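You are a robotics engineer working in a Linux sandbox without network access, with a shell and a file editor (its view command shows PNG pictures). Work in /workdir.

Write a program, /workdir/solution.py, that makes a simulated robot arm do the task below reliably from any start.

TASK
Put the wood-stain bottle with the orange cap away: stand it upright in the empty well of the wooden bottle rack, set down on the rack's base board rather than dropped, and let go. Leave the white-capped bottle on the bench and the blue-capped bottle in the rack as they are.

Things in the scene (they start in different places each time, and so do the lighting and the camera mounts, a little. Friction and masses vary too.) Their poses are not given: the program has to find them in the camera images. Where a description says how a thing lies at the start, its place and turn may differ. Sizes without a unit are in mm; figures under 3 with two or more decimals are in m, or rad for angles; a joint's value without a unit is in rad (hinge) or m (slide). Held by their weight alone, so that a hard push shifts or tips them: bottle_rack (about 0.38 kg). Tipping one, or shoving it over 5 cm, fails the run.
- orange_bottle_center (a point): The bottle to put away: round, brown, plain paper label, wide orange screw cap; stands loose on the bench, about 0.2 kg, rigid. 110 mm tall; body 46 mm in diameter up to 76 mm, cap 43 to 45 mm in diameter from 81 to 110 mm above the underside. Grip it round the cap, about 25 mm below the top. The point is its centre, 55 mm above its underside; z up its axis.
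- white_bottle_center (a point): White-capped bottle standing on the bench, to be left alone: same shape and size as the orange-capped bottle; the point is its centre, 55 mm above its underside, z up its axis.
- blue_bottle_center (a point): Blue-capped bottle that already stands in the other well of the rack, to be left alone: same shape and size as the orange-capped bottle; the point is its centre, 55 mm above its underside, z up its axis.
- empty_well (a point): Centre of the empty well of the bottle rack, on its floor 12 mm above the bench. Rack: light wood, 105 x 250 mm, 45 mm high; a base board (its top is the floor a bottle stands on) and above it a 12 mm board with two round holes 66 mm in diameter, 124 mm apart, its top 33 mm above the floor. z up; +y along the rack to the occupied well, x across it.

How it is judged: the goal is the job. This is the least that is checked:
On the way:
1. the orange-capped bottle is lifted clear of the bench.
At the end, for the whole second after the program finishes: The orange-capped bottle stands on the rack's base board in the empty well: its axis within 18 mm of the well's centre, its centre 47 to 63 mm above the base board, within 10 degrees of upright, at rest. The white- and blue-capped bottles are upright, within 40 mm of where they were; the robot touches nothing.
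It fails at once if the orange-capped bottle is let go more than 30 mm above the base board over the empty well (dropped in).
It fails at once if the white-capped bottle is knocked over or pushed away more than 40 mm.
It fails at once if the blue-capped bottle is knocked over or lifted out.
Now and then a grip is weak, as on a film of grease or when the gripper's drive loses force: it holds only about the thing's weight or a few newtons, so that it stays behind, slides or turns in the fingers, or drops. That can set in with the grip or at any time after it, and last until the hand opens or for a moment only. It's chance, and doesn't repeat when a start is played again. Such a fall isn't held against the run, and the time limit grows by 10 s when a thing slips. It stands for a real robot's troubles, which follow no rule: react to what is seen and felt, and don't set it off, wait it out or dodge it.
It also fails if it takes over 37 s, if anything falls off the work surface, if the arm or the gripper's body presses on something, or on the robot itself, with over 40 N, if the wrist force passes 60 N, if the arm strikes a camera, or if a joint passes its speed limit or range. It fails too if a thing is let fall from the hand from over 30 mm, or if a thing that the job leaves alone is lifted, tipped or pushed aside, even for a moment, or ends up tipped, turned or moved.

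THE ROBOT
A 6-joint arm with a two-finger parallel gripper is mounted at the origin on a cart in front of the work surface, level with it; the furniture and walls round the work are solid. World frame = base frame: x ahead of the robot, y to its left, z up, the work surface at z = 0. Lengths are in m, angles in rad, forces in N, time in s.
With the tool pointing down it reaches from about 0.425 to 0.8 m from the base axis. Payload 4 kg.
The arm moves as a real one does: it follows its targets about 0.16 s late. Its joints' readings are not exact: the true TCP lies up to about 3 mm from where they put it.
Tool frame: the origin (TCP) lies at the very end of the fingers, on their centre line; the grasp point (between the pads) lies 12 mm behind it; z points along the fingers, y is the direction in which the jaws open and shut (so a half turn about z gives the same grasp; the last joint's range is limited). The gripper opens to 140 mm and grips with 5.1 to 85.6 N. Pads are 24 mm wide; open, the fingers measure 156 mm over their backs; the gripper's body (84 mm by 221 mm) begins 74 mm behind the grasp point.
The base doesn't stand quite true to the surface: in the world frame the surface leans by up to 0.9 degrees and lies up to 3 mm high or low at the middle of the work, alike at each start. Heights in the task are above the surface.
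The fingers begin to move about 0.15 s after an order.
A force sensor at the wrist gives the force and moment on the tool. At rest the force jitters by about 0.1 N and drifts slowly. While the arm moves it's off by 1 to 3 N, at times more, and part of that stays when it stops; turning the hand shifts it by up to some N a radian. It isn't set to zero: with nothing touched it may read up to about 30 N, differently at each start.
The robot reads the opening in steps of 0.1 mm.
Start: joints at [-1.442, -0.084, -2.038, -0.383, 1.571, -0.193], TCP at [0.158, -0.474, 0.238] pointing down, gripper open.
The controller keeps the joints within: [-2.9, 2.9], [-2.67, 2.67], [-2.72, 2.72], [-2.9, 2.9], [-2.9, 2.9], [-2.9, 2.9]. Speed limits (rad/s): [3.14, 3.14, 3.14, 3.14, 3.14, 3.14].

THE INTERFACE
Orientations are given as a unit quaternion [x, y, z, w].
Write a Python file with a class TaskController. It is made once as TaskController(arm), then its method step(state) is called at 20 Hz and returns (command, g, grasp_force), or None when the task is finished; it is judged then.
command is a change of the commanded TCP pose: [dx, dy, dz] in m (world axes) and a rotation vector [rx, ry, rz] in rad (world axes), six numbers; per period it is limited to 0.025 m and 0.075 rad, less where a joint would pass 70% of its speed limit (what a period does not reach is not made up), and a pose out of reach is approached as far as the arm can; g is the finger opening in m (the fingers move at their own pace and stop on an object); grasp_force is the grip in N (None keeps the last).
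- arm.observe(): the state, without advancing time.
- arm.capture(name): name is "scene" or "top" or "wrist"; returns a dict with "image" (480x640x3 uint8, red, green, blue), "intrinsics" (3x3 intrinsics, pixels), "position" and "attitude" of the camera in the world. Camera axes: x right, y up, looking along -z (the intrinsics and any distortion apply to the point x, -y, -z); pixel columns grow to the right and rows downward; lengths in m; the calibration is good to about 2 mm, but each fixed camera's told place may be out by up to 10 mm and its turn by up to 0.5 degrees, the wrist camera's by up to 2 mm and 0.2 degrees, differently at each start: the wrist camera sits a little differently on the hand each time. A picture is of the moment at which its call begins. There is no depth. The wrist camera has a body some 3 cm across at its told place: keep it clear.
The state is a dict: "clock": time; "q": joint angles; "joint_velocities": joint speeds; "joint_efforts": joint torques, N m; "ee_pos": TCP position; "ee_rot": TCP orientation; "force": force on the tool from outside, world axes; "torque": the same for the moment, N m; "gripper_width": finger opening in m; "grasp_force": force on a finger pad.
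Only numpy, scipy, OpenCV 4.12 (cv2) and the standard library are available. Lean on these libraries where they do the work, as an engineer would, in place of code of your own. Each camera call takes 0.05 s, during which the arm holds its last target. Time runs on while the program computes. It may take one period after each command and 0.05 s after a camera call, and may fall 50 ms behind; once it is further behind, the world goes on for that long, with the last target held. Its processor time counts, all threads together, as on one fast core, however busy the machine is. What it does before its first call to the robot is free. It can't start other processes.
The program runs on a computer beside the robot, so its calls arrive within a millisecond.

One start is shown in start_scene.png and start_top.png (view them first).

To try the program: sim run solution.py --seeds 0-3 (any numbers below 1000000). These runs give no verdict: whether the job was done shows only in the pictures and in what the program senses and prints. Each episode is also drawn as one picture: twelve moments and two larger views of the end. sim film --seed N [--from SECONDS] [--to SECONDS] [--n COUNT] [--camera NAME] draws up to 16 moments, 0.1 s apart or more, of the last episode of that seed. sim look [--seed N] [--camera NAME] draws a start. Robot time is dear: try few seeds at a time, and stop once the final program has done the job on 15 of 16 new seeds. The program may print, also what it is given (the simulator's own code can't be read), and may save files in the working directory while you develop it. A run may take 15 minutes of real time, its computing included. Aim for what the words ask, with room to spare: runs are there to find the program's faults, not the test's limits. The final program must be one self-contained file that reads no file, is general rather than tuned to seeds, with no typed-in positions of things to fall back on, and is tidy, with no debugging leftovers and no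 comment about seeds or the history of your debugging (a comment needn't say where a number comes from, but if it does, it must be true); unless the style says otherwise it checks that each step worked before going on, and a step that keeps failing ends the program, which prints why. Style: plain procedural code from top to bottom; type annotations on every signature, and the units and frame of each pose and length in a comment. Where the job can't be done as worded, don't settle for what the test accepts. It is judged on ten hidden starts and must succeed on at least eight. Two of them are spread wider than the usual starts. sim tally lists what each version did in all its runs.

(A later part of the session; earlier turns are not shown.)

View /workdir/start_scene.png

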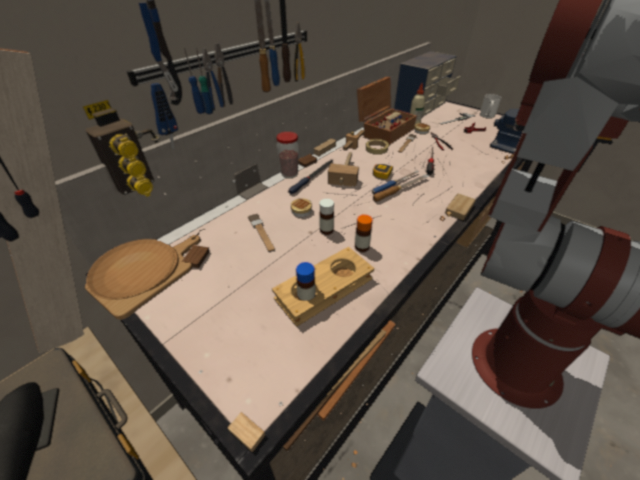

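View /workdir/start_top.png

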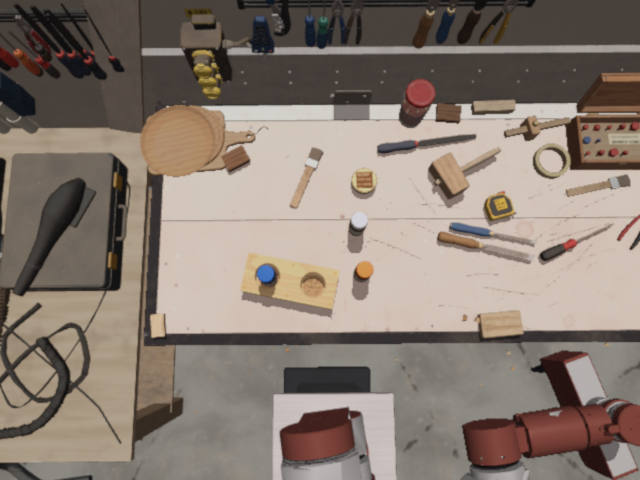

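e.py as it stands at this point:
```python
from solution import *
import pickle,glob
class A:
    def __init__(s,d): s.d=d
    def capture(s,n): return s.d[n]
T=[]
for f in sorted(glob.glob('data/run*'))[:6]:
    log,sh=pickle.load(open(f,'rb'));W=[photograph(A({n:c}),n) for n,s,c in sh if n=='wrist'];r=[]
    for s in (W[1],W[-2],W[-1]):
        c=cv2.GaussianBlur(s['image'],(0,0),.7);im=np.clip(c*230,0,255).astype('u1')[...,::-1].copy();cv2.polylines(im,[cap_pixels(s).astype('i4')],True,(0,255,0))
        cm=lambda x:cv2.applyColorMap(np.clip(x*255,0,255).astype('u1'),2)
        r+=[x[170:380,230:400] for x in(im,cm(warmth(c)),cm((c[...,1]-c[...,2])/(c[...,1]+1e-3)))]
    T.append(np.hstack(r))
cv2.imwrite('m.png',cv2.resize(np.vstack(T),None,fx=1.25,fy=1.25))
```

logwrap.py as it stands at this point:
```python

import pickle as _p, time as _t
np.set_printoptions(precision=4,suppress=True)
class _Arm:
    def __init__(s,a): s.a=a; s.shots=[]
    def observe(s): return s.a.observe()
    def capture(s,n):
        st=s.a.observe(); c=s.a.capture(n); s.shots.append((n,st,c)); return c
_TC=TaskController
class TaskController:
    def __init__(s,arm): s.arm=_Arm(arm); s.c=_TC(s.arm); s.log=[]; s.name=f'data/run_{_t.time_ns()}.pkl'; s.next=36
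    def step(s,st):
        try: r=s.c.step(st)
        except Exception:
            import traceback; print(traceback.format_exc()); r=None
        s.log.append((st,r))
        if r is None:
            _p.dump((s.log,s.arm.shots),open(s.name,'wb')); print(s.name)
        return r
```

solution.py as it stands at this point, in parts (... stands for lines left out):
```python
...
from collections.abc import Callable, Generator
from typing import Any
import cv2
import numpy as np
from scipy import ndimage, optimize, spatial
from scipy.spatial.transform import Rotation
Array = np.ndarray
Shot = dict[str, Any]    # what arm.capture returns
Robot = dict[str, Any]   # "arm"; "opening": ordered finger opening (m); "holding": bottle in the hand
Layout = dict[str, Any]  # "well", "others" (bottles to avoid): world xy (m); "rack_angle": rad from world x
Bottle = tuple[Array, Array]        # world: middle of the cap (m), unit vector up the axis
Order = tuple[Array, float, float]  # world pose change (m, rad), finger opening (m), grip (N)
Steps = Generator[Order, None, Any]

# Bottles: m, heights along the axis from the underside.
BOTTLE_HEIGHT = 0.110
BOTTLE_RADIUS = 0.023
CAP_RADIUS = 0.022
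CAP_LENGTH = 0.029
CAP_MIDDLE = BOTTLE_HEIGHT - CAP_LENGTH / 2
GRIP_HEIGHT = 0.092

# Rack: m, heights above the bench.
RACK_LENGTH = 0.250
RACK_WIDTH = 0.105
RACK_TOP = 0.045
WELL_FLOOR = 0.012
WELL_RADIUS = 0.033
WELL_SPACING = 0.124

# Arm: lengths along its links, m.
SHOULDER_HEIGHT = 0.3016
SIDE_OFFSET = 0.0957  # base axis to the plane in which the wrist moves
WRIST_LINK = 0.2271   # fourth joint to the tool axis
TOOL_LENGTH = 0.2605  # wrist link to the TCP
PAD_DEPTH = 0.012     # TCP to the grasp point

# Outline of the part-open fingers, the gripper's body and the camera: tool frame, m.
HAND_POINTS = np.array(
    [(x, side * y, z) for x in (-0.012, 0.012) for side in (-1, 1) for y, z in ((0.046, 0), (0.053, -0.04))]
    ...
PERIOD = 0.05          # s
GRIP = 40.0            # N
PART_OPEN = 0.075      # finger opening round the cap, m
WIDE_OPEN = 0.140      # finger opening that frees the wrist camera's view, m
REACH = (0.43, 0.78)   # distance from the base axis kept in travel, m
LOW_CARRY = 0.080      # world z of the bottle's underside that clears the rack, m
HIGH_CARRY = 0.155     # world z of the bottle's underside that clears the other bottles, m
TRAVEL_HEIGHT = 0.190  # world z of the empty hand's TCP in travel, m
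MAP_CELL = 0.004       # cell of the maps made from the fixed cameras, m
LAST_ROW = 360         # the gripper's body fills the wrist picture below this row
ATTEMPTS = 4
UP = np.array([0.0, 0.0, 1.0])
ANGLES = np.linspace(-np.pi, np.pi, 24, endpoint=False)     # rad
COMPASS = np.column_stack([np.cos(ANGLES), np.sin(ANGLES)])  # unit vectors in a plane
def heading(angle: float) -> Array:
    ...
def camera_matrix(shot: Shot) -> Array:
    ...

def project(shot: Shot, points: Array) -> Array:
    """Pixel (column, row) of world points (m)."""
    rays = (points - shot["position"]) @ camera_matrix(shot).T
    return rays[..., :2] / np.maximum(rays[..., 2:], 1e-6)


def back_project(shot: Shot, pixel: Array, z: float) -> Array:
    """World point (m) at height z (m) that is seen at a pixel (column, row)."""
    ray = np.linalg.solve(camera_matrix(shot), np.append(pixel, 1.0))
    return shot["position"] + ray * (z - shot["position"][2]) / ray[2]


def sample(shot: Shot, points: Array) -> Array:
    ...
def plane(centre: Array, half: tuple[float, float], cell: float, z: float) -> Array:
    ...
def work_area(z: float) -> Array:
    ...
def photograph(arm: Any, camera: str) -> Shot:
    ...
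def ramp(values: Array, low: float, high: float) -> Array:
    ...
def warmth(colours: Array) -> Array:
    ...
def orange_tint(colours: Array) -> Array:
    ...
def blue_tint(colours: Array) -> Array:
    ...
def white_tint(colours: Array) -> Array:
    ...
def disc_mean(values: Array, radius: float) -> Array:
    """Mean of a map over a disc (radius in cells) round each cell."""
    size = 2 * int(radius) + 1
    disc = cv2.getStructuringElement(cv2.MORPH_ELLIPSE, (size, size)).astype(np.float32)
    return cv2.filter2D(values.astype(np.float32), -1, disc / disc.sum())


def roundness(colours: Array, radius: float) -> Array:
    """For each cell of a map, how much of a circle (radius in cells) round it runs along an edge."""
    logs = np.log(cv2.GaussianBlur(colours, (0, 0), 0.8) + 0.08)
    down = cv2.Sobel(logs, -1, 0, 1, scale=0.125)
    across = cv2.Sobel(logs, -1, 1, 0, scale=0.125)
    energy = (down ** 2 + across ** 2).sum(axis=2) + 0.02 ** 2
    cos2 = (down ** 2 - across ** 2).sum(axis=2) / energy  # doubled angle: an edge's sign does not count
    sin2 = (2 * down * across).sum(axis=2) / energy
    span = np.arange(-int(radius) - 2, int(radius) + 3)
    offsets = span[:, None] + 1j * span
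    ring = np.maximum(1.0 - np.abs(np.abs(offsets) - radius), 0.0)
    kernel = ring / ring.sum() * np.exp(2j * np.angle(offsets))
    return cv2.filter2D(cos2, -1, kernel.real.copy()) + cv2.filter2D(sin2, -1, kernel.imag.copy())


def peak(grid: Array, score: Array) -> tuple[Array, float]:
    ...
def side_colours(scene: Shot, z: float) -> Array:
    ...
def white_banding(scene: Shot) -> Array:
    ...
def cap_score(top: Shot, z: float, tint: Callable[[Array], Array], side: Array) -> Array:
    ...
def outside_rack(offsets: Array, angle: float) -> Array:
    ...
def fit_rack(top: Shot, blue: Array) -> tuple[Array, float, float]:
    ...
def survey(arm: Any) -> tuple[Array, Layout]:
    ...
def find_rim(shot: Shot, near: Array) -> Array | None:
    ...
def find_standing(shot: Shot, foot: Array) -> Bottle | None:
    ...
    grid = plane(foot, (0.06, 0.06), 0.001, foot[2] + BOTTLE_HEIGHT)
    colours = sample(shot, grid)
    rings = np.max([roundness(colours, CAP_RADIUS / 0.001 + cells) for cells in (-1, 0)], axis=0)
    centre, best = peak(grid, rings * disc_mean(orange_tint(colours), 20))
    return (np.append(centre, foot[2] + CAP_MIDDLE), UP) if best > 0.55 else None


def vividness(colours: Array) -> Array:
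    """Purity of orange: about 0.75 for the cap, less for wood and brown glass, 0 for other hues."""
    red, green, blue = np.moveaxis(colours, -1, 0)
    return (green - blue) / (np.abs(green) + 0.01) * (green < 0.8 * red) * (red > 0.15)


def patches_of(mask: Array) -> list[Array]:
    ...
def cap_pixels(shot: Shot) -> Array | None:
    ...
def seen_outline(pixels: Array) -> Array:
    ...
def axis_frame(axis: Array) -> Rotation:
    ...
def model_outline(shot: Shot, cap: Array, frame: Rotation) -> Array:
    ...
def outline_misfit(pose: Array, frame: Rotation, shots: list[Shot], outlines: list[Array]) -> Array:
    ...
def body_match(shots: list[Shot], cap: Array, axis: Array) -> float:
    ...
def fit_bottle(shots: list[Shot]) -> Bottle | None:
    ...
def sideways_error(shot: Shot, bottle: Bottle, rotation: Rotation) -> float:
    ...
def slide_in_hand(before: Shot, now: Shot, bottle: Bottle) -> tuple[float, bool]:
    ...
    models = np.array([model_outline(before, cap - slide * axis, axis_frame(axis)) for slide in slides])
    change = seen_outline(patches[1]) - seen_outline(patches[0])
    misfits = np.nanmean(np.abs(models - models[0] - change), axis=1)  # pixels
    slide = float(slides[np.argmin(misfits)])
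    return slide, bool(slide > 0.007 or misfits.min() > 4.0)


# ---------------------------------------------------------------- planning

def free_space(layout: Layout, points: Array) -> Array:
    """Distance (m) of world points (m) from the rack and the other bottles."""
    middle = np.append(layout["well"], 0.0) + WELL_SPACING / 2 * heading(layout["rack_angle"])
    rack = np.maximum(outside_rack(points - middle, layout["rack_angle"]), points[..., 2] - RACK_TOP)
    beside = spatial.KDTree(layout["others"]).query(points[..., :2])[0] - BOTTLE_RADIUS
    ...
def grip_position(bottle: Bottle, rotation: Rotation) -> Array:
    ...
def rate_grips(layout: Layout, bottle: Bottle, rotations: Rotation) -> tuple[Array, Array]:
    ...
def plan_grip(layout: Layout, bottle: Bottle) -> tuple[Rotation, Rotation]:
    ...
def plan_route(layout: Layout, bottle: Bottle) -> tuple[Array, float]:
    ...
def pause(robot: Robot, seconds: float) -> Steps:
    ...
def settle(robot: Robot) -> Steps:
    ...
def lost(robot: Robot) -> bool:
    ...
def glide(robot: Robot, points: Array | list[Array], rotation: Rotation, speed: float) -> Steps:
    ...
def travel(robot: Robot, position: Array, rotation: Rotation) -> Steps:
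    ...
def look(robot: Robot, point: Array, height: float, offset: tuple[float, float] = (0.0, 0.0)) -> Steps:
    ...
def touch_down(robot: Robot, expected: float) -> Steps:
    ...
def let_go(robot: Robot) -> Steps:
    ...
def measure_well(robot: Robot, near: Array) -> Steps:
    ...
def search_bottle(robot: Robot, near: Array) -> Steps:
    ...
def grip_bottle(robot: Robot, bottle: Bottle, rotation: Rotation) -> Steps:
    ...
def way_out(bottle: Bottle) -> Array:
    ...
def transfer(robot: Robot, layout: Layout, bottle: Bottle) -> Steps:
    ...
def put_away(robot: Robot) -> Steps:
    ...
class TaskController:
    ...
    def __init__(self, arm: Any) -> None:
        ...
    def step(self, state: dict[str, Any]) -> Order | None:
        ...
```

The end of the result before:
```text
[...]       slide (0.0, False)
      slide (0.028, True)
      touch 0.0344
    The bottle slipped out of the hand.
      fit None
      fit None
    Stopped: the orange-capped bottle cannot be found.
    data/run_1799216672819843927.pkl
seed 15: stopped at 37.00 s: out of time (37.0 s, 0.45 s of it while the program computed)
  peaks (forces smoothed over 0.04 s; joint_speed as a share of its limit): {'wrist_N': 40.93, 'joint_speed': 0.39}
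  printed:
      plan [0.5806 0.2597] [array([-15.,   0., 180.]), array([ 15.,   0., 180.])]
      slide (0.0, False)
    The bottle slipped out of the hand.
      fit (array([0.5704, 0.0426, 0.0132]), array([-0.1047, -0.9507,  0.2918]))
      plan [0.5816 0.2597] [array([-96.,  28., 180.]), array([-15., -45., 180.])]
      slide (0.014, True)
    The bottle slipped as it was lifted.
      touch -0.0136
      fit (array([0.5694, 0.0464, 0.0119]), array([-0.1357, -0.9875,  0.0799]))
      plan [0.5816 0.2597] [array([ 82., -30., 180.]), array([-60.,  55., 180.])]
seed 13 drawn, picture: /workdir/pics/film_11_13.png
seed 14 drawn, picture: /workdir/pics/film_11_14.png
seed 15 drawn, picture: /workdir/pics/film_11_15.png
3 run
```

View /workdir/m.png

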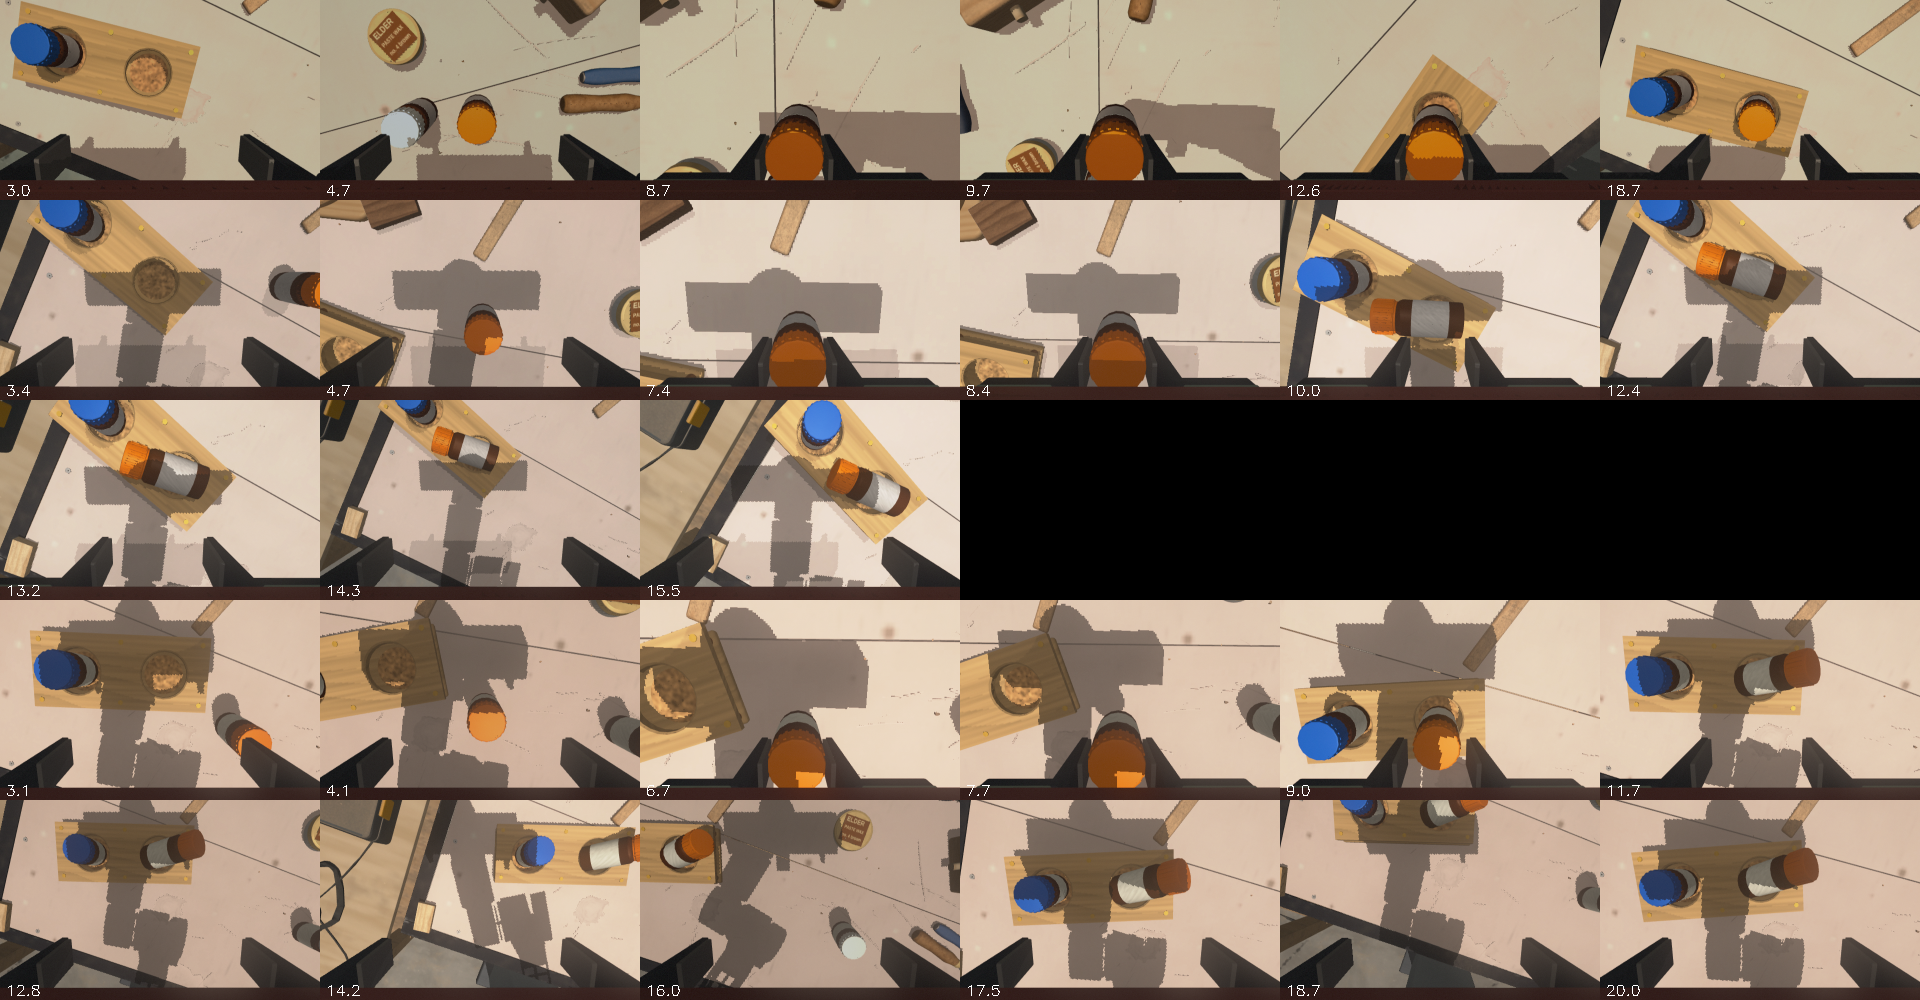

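```bash
cd /workdir; sed -i "s/        if r is None:\$/        if r is None or st['clock']>s.next:\n            s.next+=10/" logwrap.py; tail -8 logwrap.py; f=$(sim film --seed 15 --from 15 --to 24 --n 12 --camera wrist | grep -o '/workdir.*png'); cp $f m2.png
cat > e.py <<'E'
from solution import *
import pickle,glob
class A:
    def __init__(s,d): s.d=d
    def capture(s,n): return s.d[n]
T=[];F=sorted(glob.glob('data/run*'))
for f,I in ((F[2],(1,2,4)),(F[6],(2,7,8)),(F[7],(5,6,7,9,10,11))):
    log,sh=pickle.load(open(f,'rb'));W=[photograph(A({n:c}),n) for n,s,c in sh if n=='wrist'];r=[]
    for i in I:
        c=cv2.GaussianBlur(W[i]['image'],(0,0),.8);im=np.clip(c*230,0,255).astype('u1')[...,::-1].copy()
        cm=lambda x:cv2.applyColorMap(np.clip(x*255,0,255).astype('u1'),2)
        T.append(np.hstack([x[:380,160:480] for x in(im,cm(warmth(c)),cm((c[...,0]-c[...,1])*2))]))
cv2.imwrite('m.png',cv2.resize(np.hstack([np.vstack(T[:6]),np.vstack(T[6:])]),None,fx=.85,fy=.85,interpolation=3))
E
python3 e.py
```

View /workdir/m.png

View /workdir/m2.png

```text
        try: r=s.c.step(st)
        except Exception:
            import traceback; print(traceback.format_exc()); r=None
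        s.log.append((st,r))
        if r is None or st['clock']>s.next:
            s.next+=10
            _p.dump((s.log,s.arm.shots),open(s.name,'wb')); print(s.name)
        return r
```

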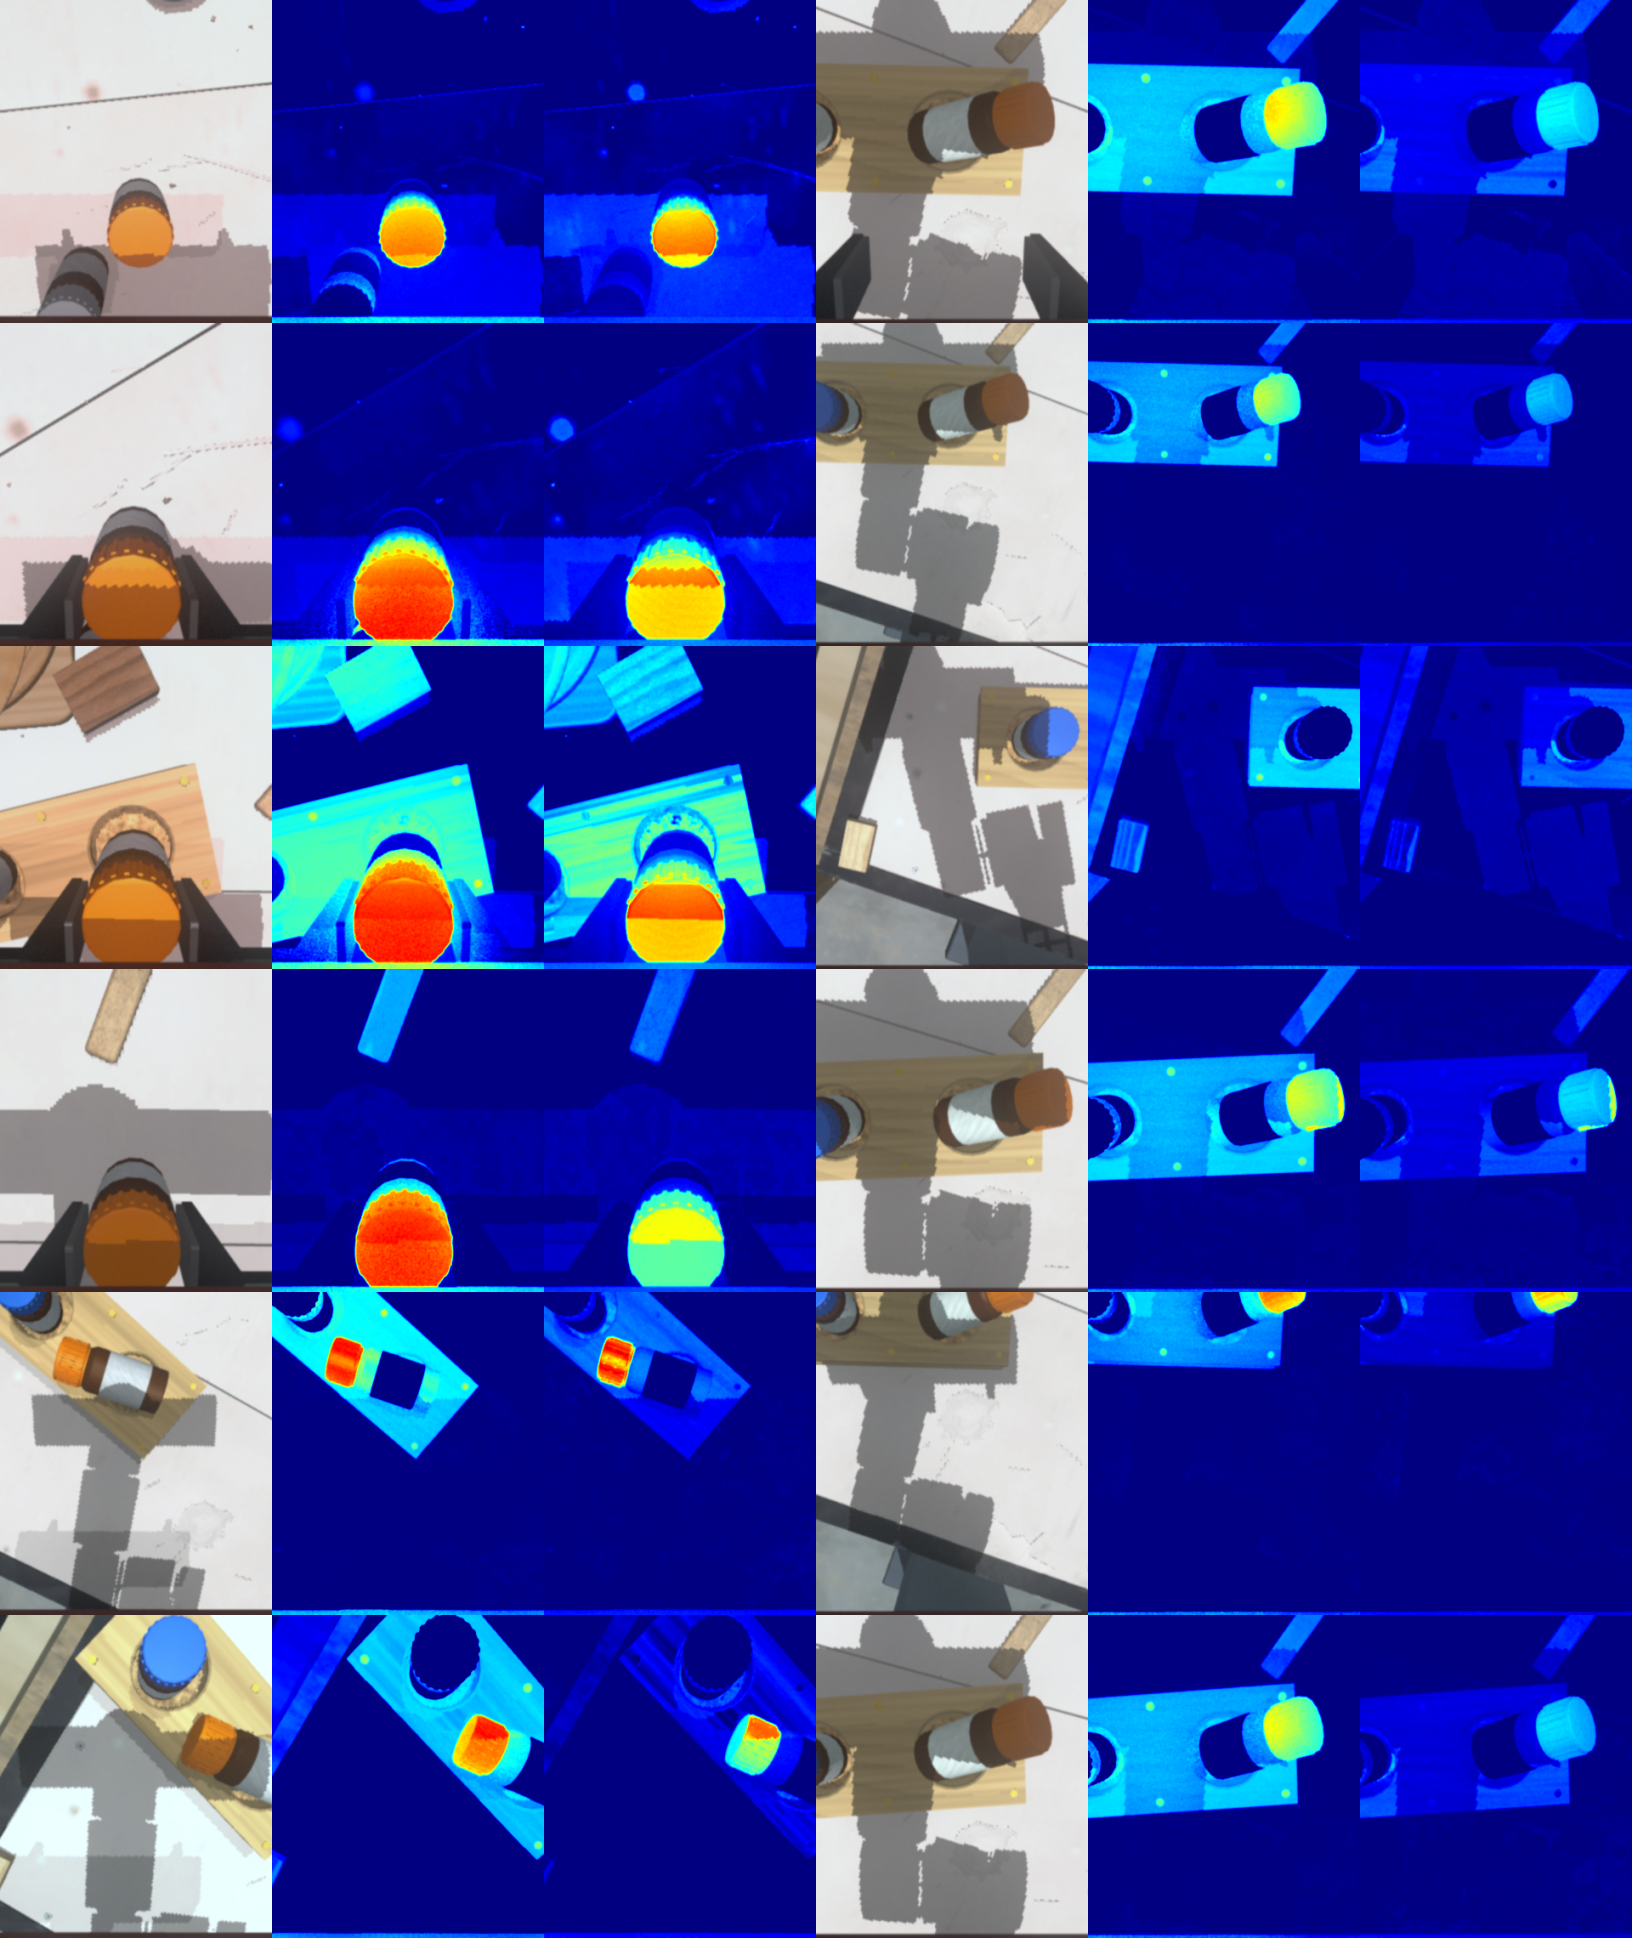

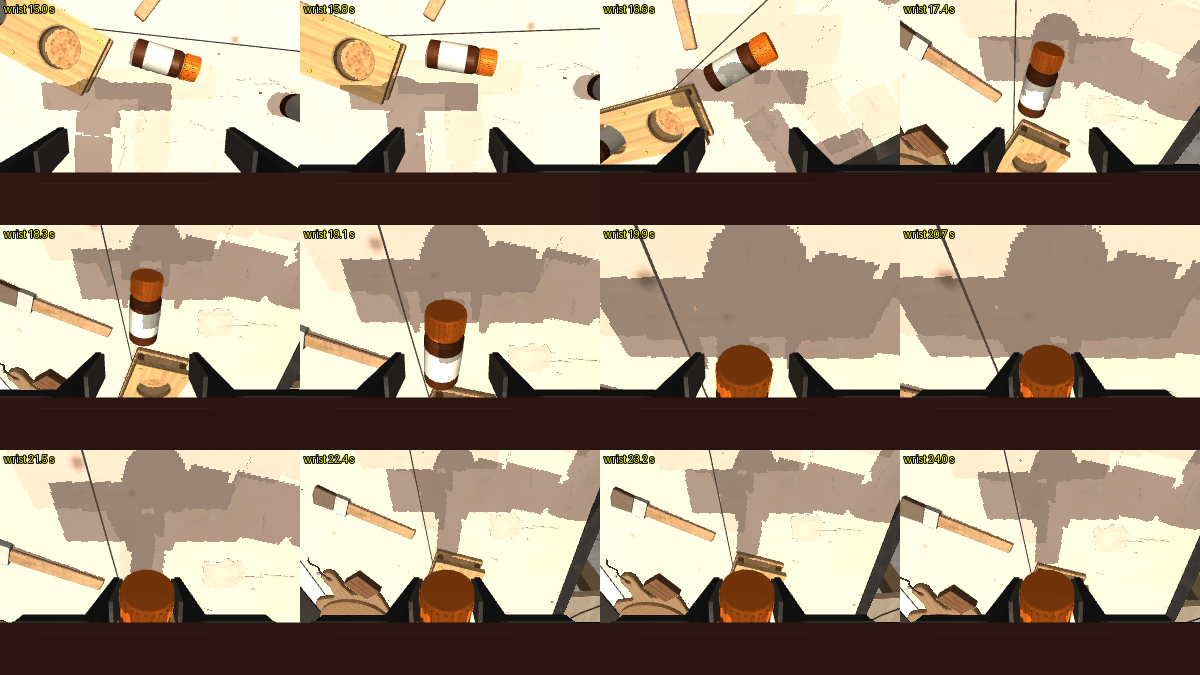

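```bash
cd /workdir; python3 - <<'E'
s=open('solution.py').read()
a=s.index('def roundness');b=s.index('    span = np.arange(-int(radius)')
s=s[:a]+'''def edges(colours: Array) -> tuple[Array, Array]:
    """Cosine and sine of twice the colour gradient's angle from the column axis; near 0 where it is flat.

    Doubling the angle drops an edge's sign, and its strength counts little, so shade and haze do not matter.
    """
    logs = np.log(cv2.GaussianBlur(colours, (0, 0), 0.8) + 0.08)
    across = cv2.Sobel(logs, -1, 1, 0, scale=0.125)
    down = cv2.Sobel(logs, -1, 0, 1, scale=0.125)
    energy = (across ** 2 + down ** 2).sum(axis=2) + 0.02 ** 2
    return (across ** 2 - down ** 2).sum(axis=2) / energy, (2 * across * down).sum(axis=2) / energy


def roundness(colours: Array, radius: float) -> Array:
    """For each cell of a map, how much of a circle (radius in cells) round it runs along an edge."""
    cos2, sin2 = edges(colours)
'''+s[b:].replace("offsets = span[:, None] + 1j * span","offsets = span + 1j * span[:, None]")
a=s.index('def vividness');b=s.index('# ---------------------------------------------------------------- planning')
s=s[:a]+'''def features(shot: Shot) -> Shot:
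    """A wrist picture as four layers: the two of edges(), how cap-coloured it is, and how label-coloured."""
    colours = shot["image"][:LAST_ROW]
    layers = [0.5 * cv2.GaussianBlur(layer, (0, 0), 1.0) + cv2.GaussianBlur(layer, (0, 0), 3.0)
              for layer in edges(colours)]
    smooth = cv2.GaussianBlur(colours, (0, 0), 1.5)
    hue = ramp(smooth[..., 1] / (smooth[..., 0] + 1e-3), 0.85, 0.75) * ramp(smooth[..., 0] - smooth[..., 2], 0.1, 0.2)
    layers += [hue * ramp(warmth(smooth), 0.35, 0.65), ramp(warmth(smooth), 0.3, 0.15)]
    return {**shot, "image": np.dstack(layers).astype(np.float32)}


def bottle_match(view: Shot, caps: Array, axes: Array) -> Array:
    """How well (0 to about 1) each of N world poses (m) of the bottle explains a picture's features()."""
    sight = view["position"] - caps
    along = np.sum(sight * axes, axis=1, keepdims=True)
    distance = np.linalg.norm(sight - along * axes, axis=1, keepdims=True) + 1e-9  # camera from the axis, m
    front = (sight - along * axes) / distance
    flank = np.cross(axes, front)
    heights, radii, shares, kinds = BOTTLE_MARKS.T
    limb = np.arccos(np.minimum(BOTTLE_RADIUS / distance, 0.9))  # rad from the front to the silhouette
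    angles = np.where(kinds == FAR_RIM, np.pi + shares * (np.pi - limb), shares * limb)[..., None]
    heights = np.where((kinds == FAR_RIM) & (along < -0.04), 0.0, heights)[..., None]  # the end that shows
    outward = np.cos(angles) * front[:, None] + np.sin(angles) * flank[:, None]
    points = caps[:, None] + (heights - CAP_MIDDLE) * axes[:, None] + radii[:, None] * outward  # world, m
    tangents = np.where((kinds == SIDE)[:, None], axes[:, None], np.cross(axes[:, None], outward))
    run = (project(view, points + 1e-3 * tangents) - project(view, points)) @ [1, 1j]
    normal = -(run / (np.abs(run) + 1e-9)) ** 2  # doubled angle, as in edges()
    seen = sample(view, points)
    agreement = seen[..., 0] * normal.real + seen[..., 1] * normal.imag
    return (0.65 * agreement[:, kinds <= FAR_RIM].mean(axis=1) + 0.25 * seen[:, kinds == CAP, 2].mean(axis=1)
            + 0.1 * seen[:, kinds == LABEL, 3].mean(axis=1))


def cap_candidates(view: Shot) -> list[Array]:
    """Pixels (column, row) of the three most cap-coloured spots in a picture's features()."""
    colour = cv2.GaussianBlur(view["image"][..., 2], (0, 0), 10.0)
    spots = []
    while len(spots) < 3 and colour.max() > 0.35:
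        spot = cv2.minMaxLoc(colour)[3]
        spots.append(np.array(spot, float))
        cv2.circle(colour, spot, 55, 0.0, cv2.FILLED)
    return spots


def poses_on_ray(values: Array, view: Shot, pixel: Array) -> tuple[Array, Array]:
    """World bottle poses from 5 x N values: z of a point on a pixel's ray, x and y off it (m), and the axis.

    The axis is given as a level vector in the direction of its lean, as long as the lean in rad.
    """
    z, dx, dy, lean_x, lean_y = values.reshape(5, -1)
    caps = back_project(view, pixel, z[:, None]) + np.column_stack([dx, dy, 0 * z])
    return caps, Rotation.from_rotvec(np.column_stack([-lean_y, lean_x, 0 * z])).apply(UP)


def pose_cost(values: Array, views: list[Shot], pixel: Array) -> Array:
    """Mismatch of the poses_on_ray() of the first view with all the views."""
    poses = poses_on_ray(values, views[0], pixel)
    return -np.mean([bottle_match(view, *poses) for view in views], axis=0)


def fit_bottle(views: list[Shot], pixel: Array) -> tuple[Bottle, float]:
    """World pose (m) of a bottle in any attitude whose cap is near a pixel of the first view, and its worst match."""
    bounds = [(0.005, 0.15), (-0.018, 0.018), (-0.018, 0.018), (-2.0, 2.0), (-2.0, 2.0)]
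    fit = optimize.differential_evolution(pose_cost, bounds, (views, pixel), popsize=24, maxiter=35 * len(views),
                                          tol=0.002, recombination=0.9, rng=0, polish=False, updating="deferred",
                                          vectorized=True)
    caps, axes = poses_on_ray(fit.x, views[0], pixel)
    match = min(bottle_match(view, caps, axes)[0] for view in views)
    return (caps[0], UP if axes[0, 2] > np.cos(0.15) else axes[0]), float(match)


def axis_frame(axis: Array) -> Rotation:
    """World orientation whose z is the given unit vector and whose y is level."""
    return Rotation.from_euler("ZY", [np.arctan2(axis[1], axis[0]), np.arccos(np.clip(axis[2], -1, 1))])


def fit_in_hand(view: Shot, bottle: Bottle) -> Bottle:
    """World pose (m) at which the camera sees a bottle that was gripped at about the given pose."""
    steps = np.linspace(-0.005, 0.005, 11)  # m
    caps = bottle[0] + np.stack(np.meshgrid(steps, steps, 1.6 * steps), axis=-1).reshape(-1, 3)
    return caps[np.argmax(bottle_match(view, caps, np.tile(bottle[1], (len(caps), 1))))], bottle[1]


def slide_in_hand(arm: Any, gripped: Shot, held: Bottle) -> tuple[float, bool]:
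    """How far (m) the bottle has slid down its axis since it was gripped, and whether it has shifted much.

    Takes the features() of the picture made then, and the bottle's world pose (m) in it.
    """
    view = {**gripped, "image": features(photograph(arm, "wrist"))["image"]}  # the camera moves with the hand
    slides = np.arange(0.0, CAP_LENGTH, 0.001)  # m
    poses = held[0] - np.outer(slides, held[1]), np.tile(held[1], (len(slides), 1))
    match = bottle_match(view, *poses)
    slide = float(slides[np.argmax(match)])
    return slide, bool(slide > 0.007 or match.max() < 0.7 * bottle_match(gripped, *poses)[0])


'''+s[b:]
s=s.replace("pixel: Array, z: float) -> Array:","pixel: Array, z: float | Array) -> Array:")
s=s.replace('''GRIP_HEIGHT = 0.092
''','''GRIP_HEIGHT = 0.092

# Marks on a bottle as a camera sees it: height (m), radius (m), place across it (-1 to 1), kind.
SIDE, RIM, FAR_RIM, CAP, LABEL = range(5)
BOTTLE_MARKS = np.array(
    [(h, BOTTLE_RADIUS, side, SIDE) for h in np.linspace(0.004, 0.072, 9) for side in (-1, 1)]
    + [(h, CAP_RADIUS, side, SIDE) for h in np.linspace(0.084, 0.106, 4) for side in (-1, 1)]
    + [(h, r, place, RIM) for place in np.linspace(-0.9, 0.9, 8) for h, r in
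       ((0.0, BOTTLE_RADIUS), (0.014, BOTTLE_RADIUS), (0.061, BOTTLE_RADIUS), (0.081, CAP_RADIUS), (0.109, 0.0215))]
    + [(0.109, 0.0215, place, FAR_RIM) for place in np.linspace(-0.9, 0.9, 10)]
    + [(h, CAP_RADIUS, place, CAP) for h in (0.086, 0.096, 0.106) for place in (-0.6, 0, 0.6)]
    + [(h, BOTTLE_RADIUS, place, LABEL) for h in (0.02, 0.055) for place in (-0.5, 0, 0.5)])
''')
open('solution.py','w').write(s)
E
cat > g.py <<'E'
import solution as S
from solution import *
import pickle,glob,time
np.set_printoptions(precision=3,suppress=True)
class A:
    def __init__(s,d): s.d=d
    def capture(s,n): return s.d
F=sorted(glob.glob('data/run*'))
def load(i):
    log,sh=pickle.load(open(F[i],'rb'));return [c for n,s,c in sh if n=='wrist'],[s for n,s,c in sh if n=='wrist']
def V(c): return features(photograph(A(c),''))
def draw(c,b):
    im=c['image'][...,::-1].copy();f=axis_frame(b[1])
    for h in (0,.014,.061,.081,.11): cv2.polylines(im,[(project(c,b[0]+f.apply(np.c_[.023*COMPASS,np.full(24,h-CAP_MIDDLE)]))*16).astype('i4')],True,(0,255,0),1,16,4)
    return cv2.getRectSubPix(im,(240,240),project(c,b[0]-.04*b[1]).tolist())
if __name__=='__main__':
  T=[]
  for r,P in ((0,[(1,2)]),(3,[(0,1)]),(6,[(7,8),(8,7),(5,8),(6,8),(4,8)]),(7,[(6,9),(8,9),(9,11),(5,8),(11,8)])):
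    W,_=load(r)
    for i,j in P:
        t=time.time();v=[V(W[i]),V(W[j])];t0=time.time();C=cap_candidates(v[0]);one=[fit_bottle(v[:1],c) for c in C];t1=time.time();k=np.argmax([o[1] for o in one]);b,m=fit_bottle(v,C[k])
        print(r,i,j,np.array([o[1] for o in one]),one[k][0][0],'|',*b,round(m,2),np.diff([t,t0,t1,time.time()]));T+=[draw(W[i],b),draw(W[j],b)]
  cv2.imwrite('m.png',np.vstack([np.hstack(T[i:i+6]) for i in range(0,24,6)]))
  for r in range(8):
    W,St=load(r);g=4 if r<2 else 2;b=(St[g]['ee_pos']+.0155*UP,UP);v=V(W[g]);h=fit_in_hand(v,b)
    print(r,Rotation.from_quat(St[g]['ee_rot']).inv().apply(h[0]-b[0])*1e3,bottle_match(v,h[0][None],UP[None]),[(slide_in_hand(A(W[g+k]),v,h),bottle_match({**v,'image':V(W[g+k])['image']},h[0][None],UP[None])) for k in(1,2)])
E
python3 g.py
```

View /workdir/m.png

```text
0 1 2 [1.053] [ 0.37  -0.246  0.096] | [ 0.37  -0.246  0.096] [0. 0. 1.] 1.04 [0.135 0.219 0.411]
3 0 1 [0.933] [ 0.603 -0.037  0.113] | [ 0.607 -0.049  0.091] [0. 0. 1.] 0.97 [0.112 0.185 0.363]
6 7 8 [0.784] [0.567 0.366 0.061] | [0.566 0.363 0.067] [-0.166  0.977  0.135] 0.74 [0.123 0.23  0.366]
6 8 7 [0.92] [0.566 0.362 0.06 ] | [0.566 0.363 0.067] [-0.165  0.977  0.135] 0.74 [0.161 0.187 0.31 ]
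6 5 8 [0.821] [0.567 0.379 0.011] | [0.566 0.362 0.062] [-0.167  0.984  0.063] 0.74 [0.097 0.24  0.394]
6 6 8 [0.844 0.367] [0.566 0.364 0.062] | [0.565 0.363 0.065] [-0.168  0.978  0.121] 0.82 [0.095 0.386 0.323]
6 4 8 [0.783] [0.568 0.361 0.057] | [0.567 0.363 0.06 ] [-0.149  0.989  0.008] 0.64 [0.089 0.156 0.265]
7 6 9 [0.76] [0.592 0.149 0.076] | [0.591 0.149 0.08 ] [ 0.438 -0.663  0.607] 0.74 [0.077 0.147 0.215]
7 8 9 [1.01] [0.592 0.153 0.08 ] | [0.592 0.149 0.087] [ 0.431 -0.665  0.61 ] 0.73 [0.072 0.144 0.243]
7 9 11 [0.819] [0.586 0.159 0.114] | [0.581 0.165 0.074] [-0.434  0.825  0.363] 0.51 [0.074 0.145 0.244]
7 5 8 [0.836] [0.591 0.148 0.079] | [0.592 0.149 0.087] [ 0.435 -0.661  0.611] 0.78 [0.071 0.174 0.287]
7 11 8 [0.816] [0.591 0.148 0.077] | [0.592 0.149 0.086] [ 0.431 -0.664  0.611] 0.75 [0.107 0.239 0.321]
0 [-3.604  0.027  1.604] [0.919] [((0.0, False), array([0.896])), ((0.0, False), array([0.879]))]
1 [-4.993  0.269  6.4  ] [0.89] [((0.0, False), array([0.903])), ((0.0, False), array([0.907]))]
2 [-2.234  0.137  6.399] [0.845] [((0.0, False), array([0.861])), ((0.0, False), array([0.909]))]
3 [-1.486 -1.669  6.4  ] [0.9] [((0.0, False), array([0.921])), ((0.0, False), array([0.873]))]
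4 [-5.001  0.003  6.399] [0.886] [((0.0, False), array([0.893])), ((0.0, False), array([0.858]))]
5 [ 1.997 -1.998  4.802] [0.853] [((0.001, False), array([0.937])), ((0.001, False), array([0.929]))]
6 [-5.001  0.007  4.799] [0.907] [((0.0, False), array([0.918])), ((0.001, True), array([0.102]))]
7 [-5.002  0.004  4.798] [0.824] [((0.0, False), array([0.797])), ((0.028, True), array([0.614]))]
```

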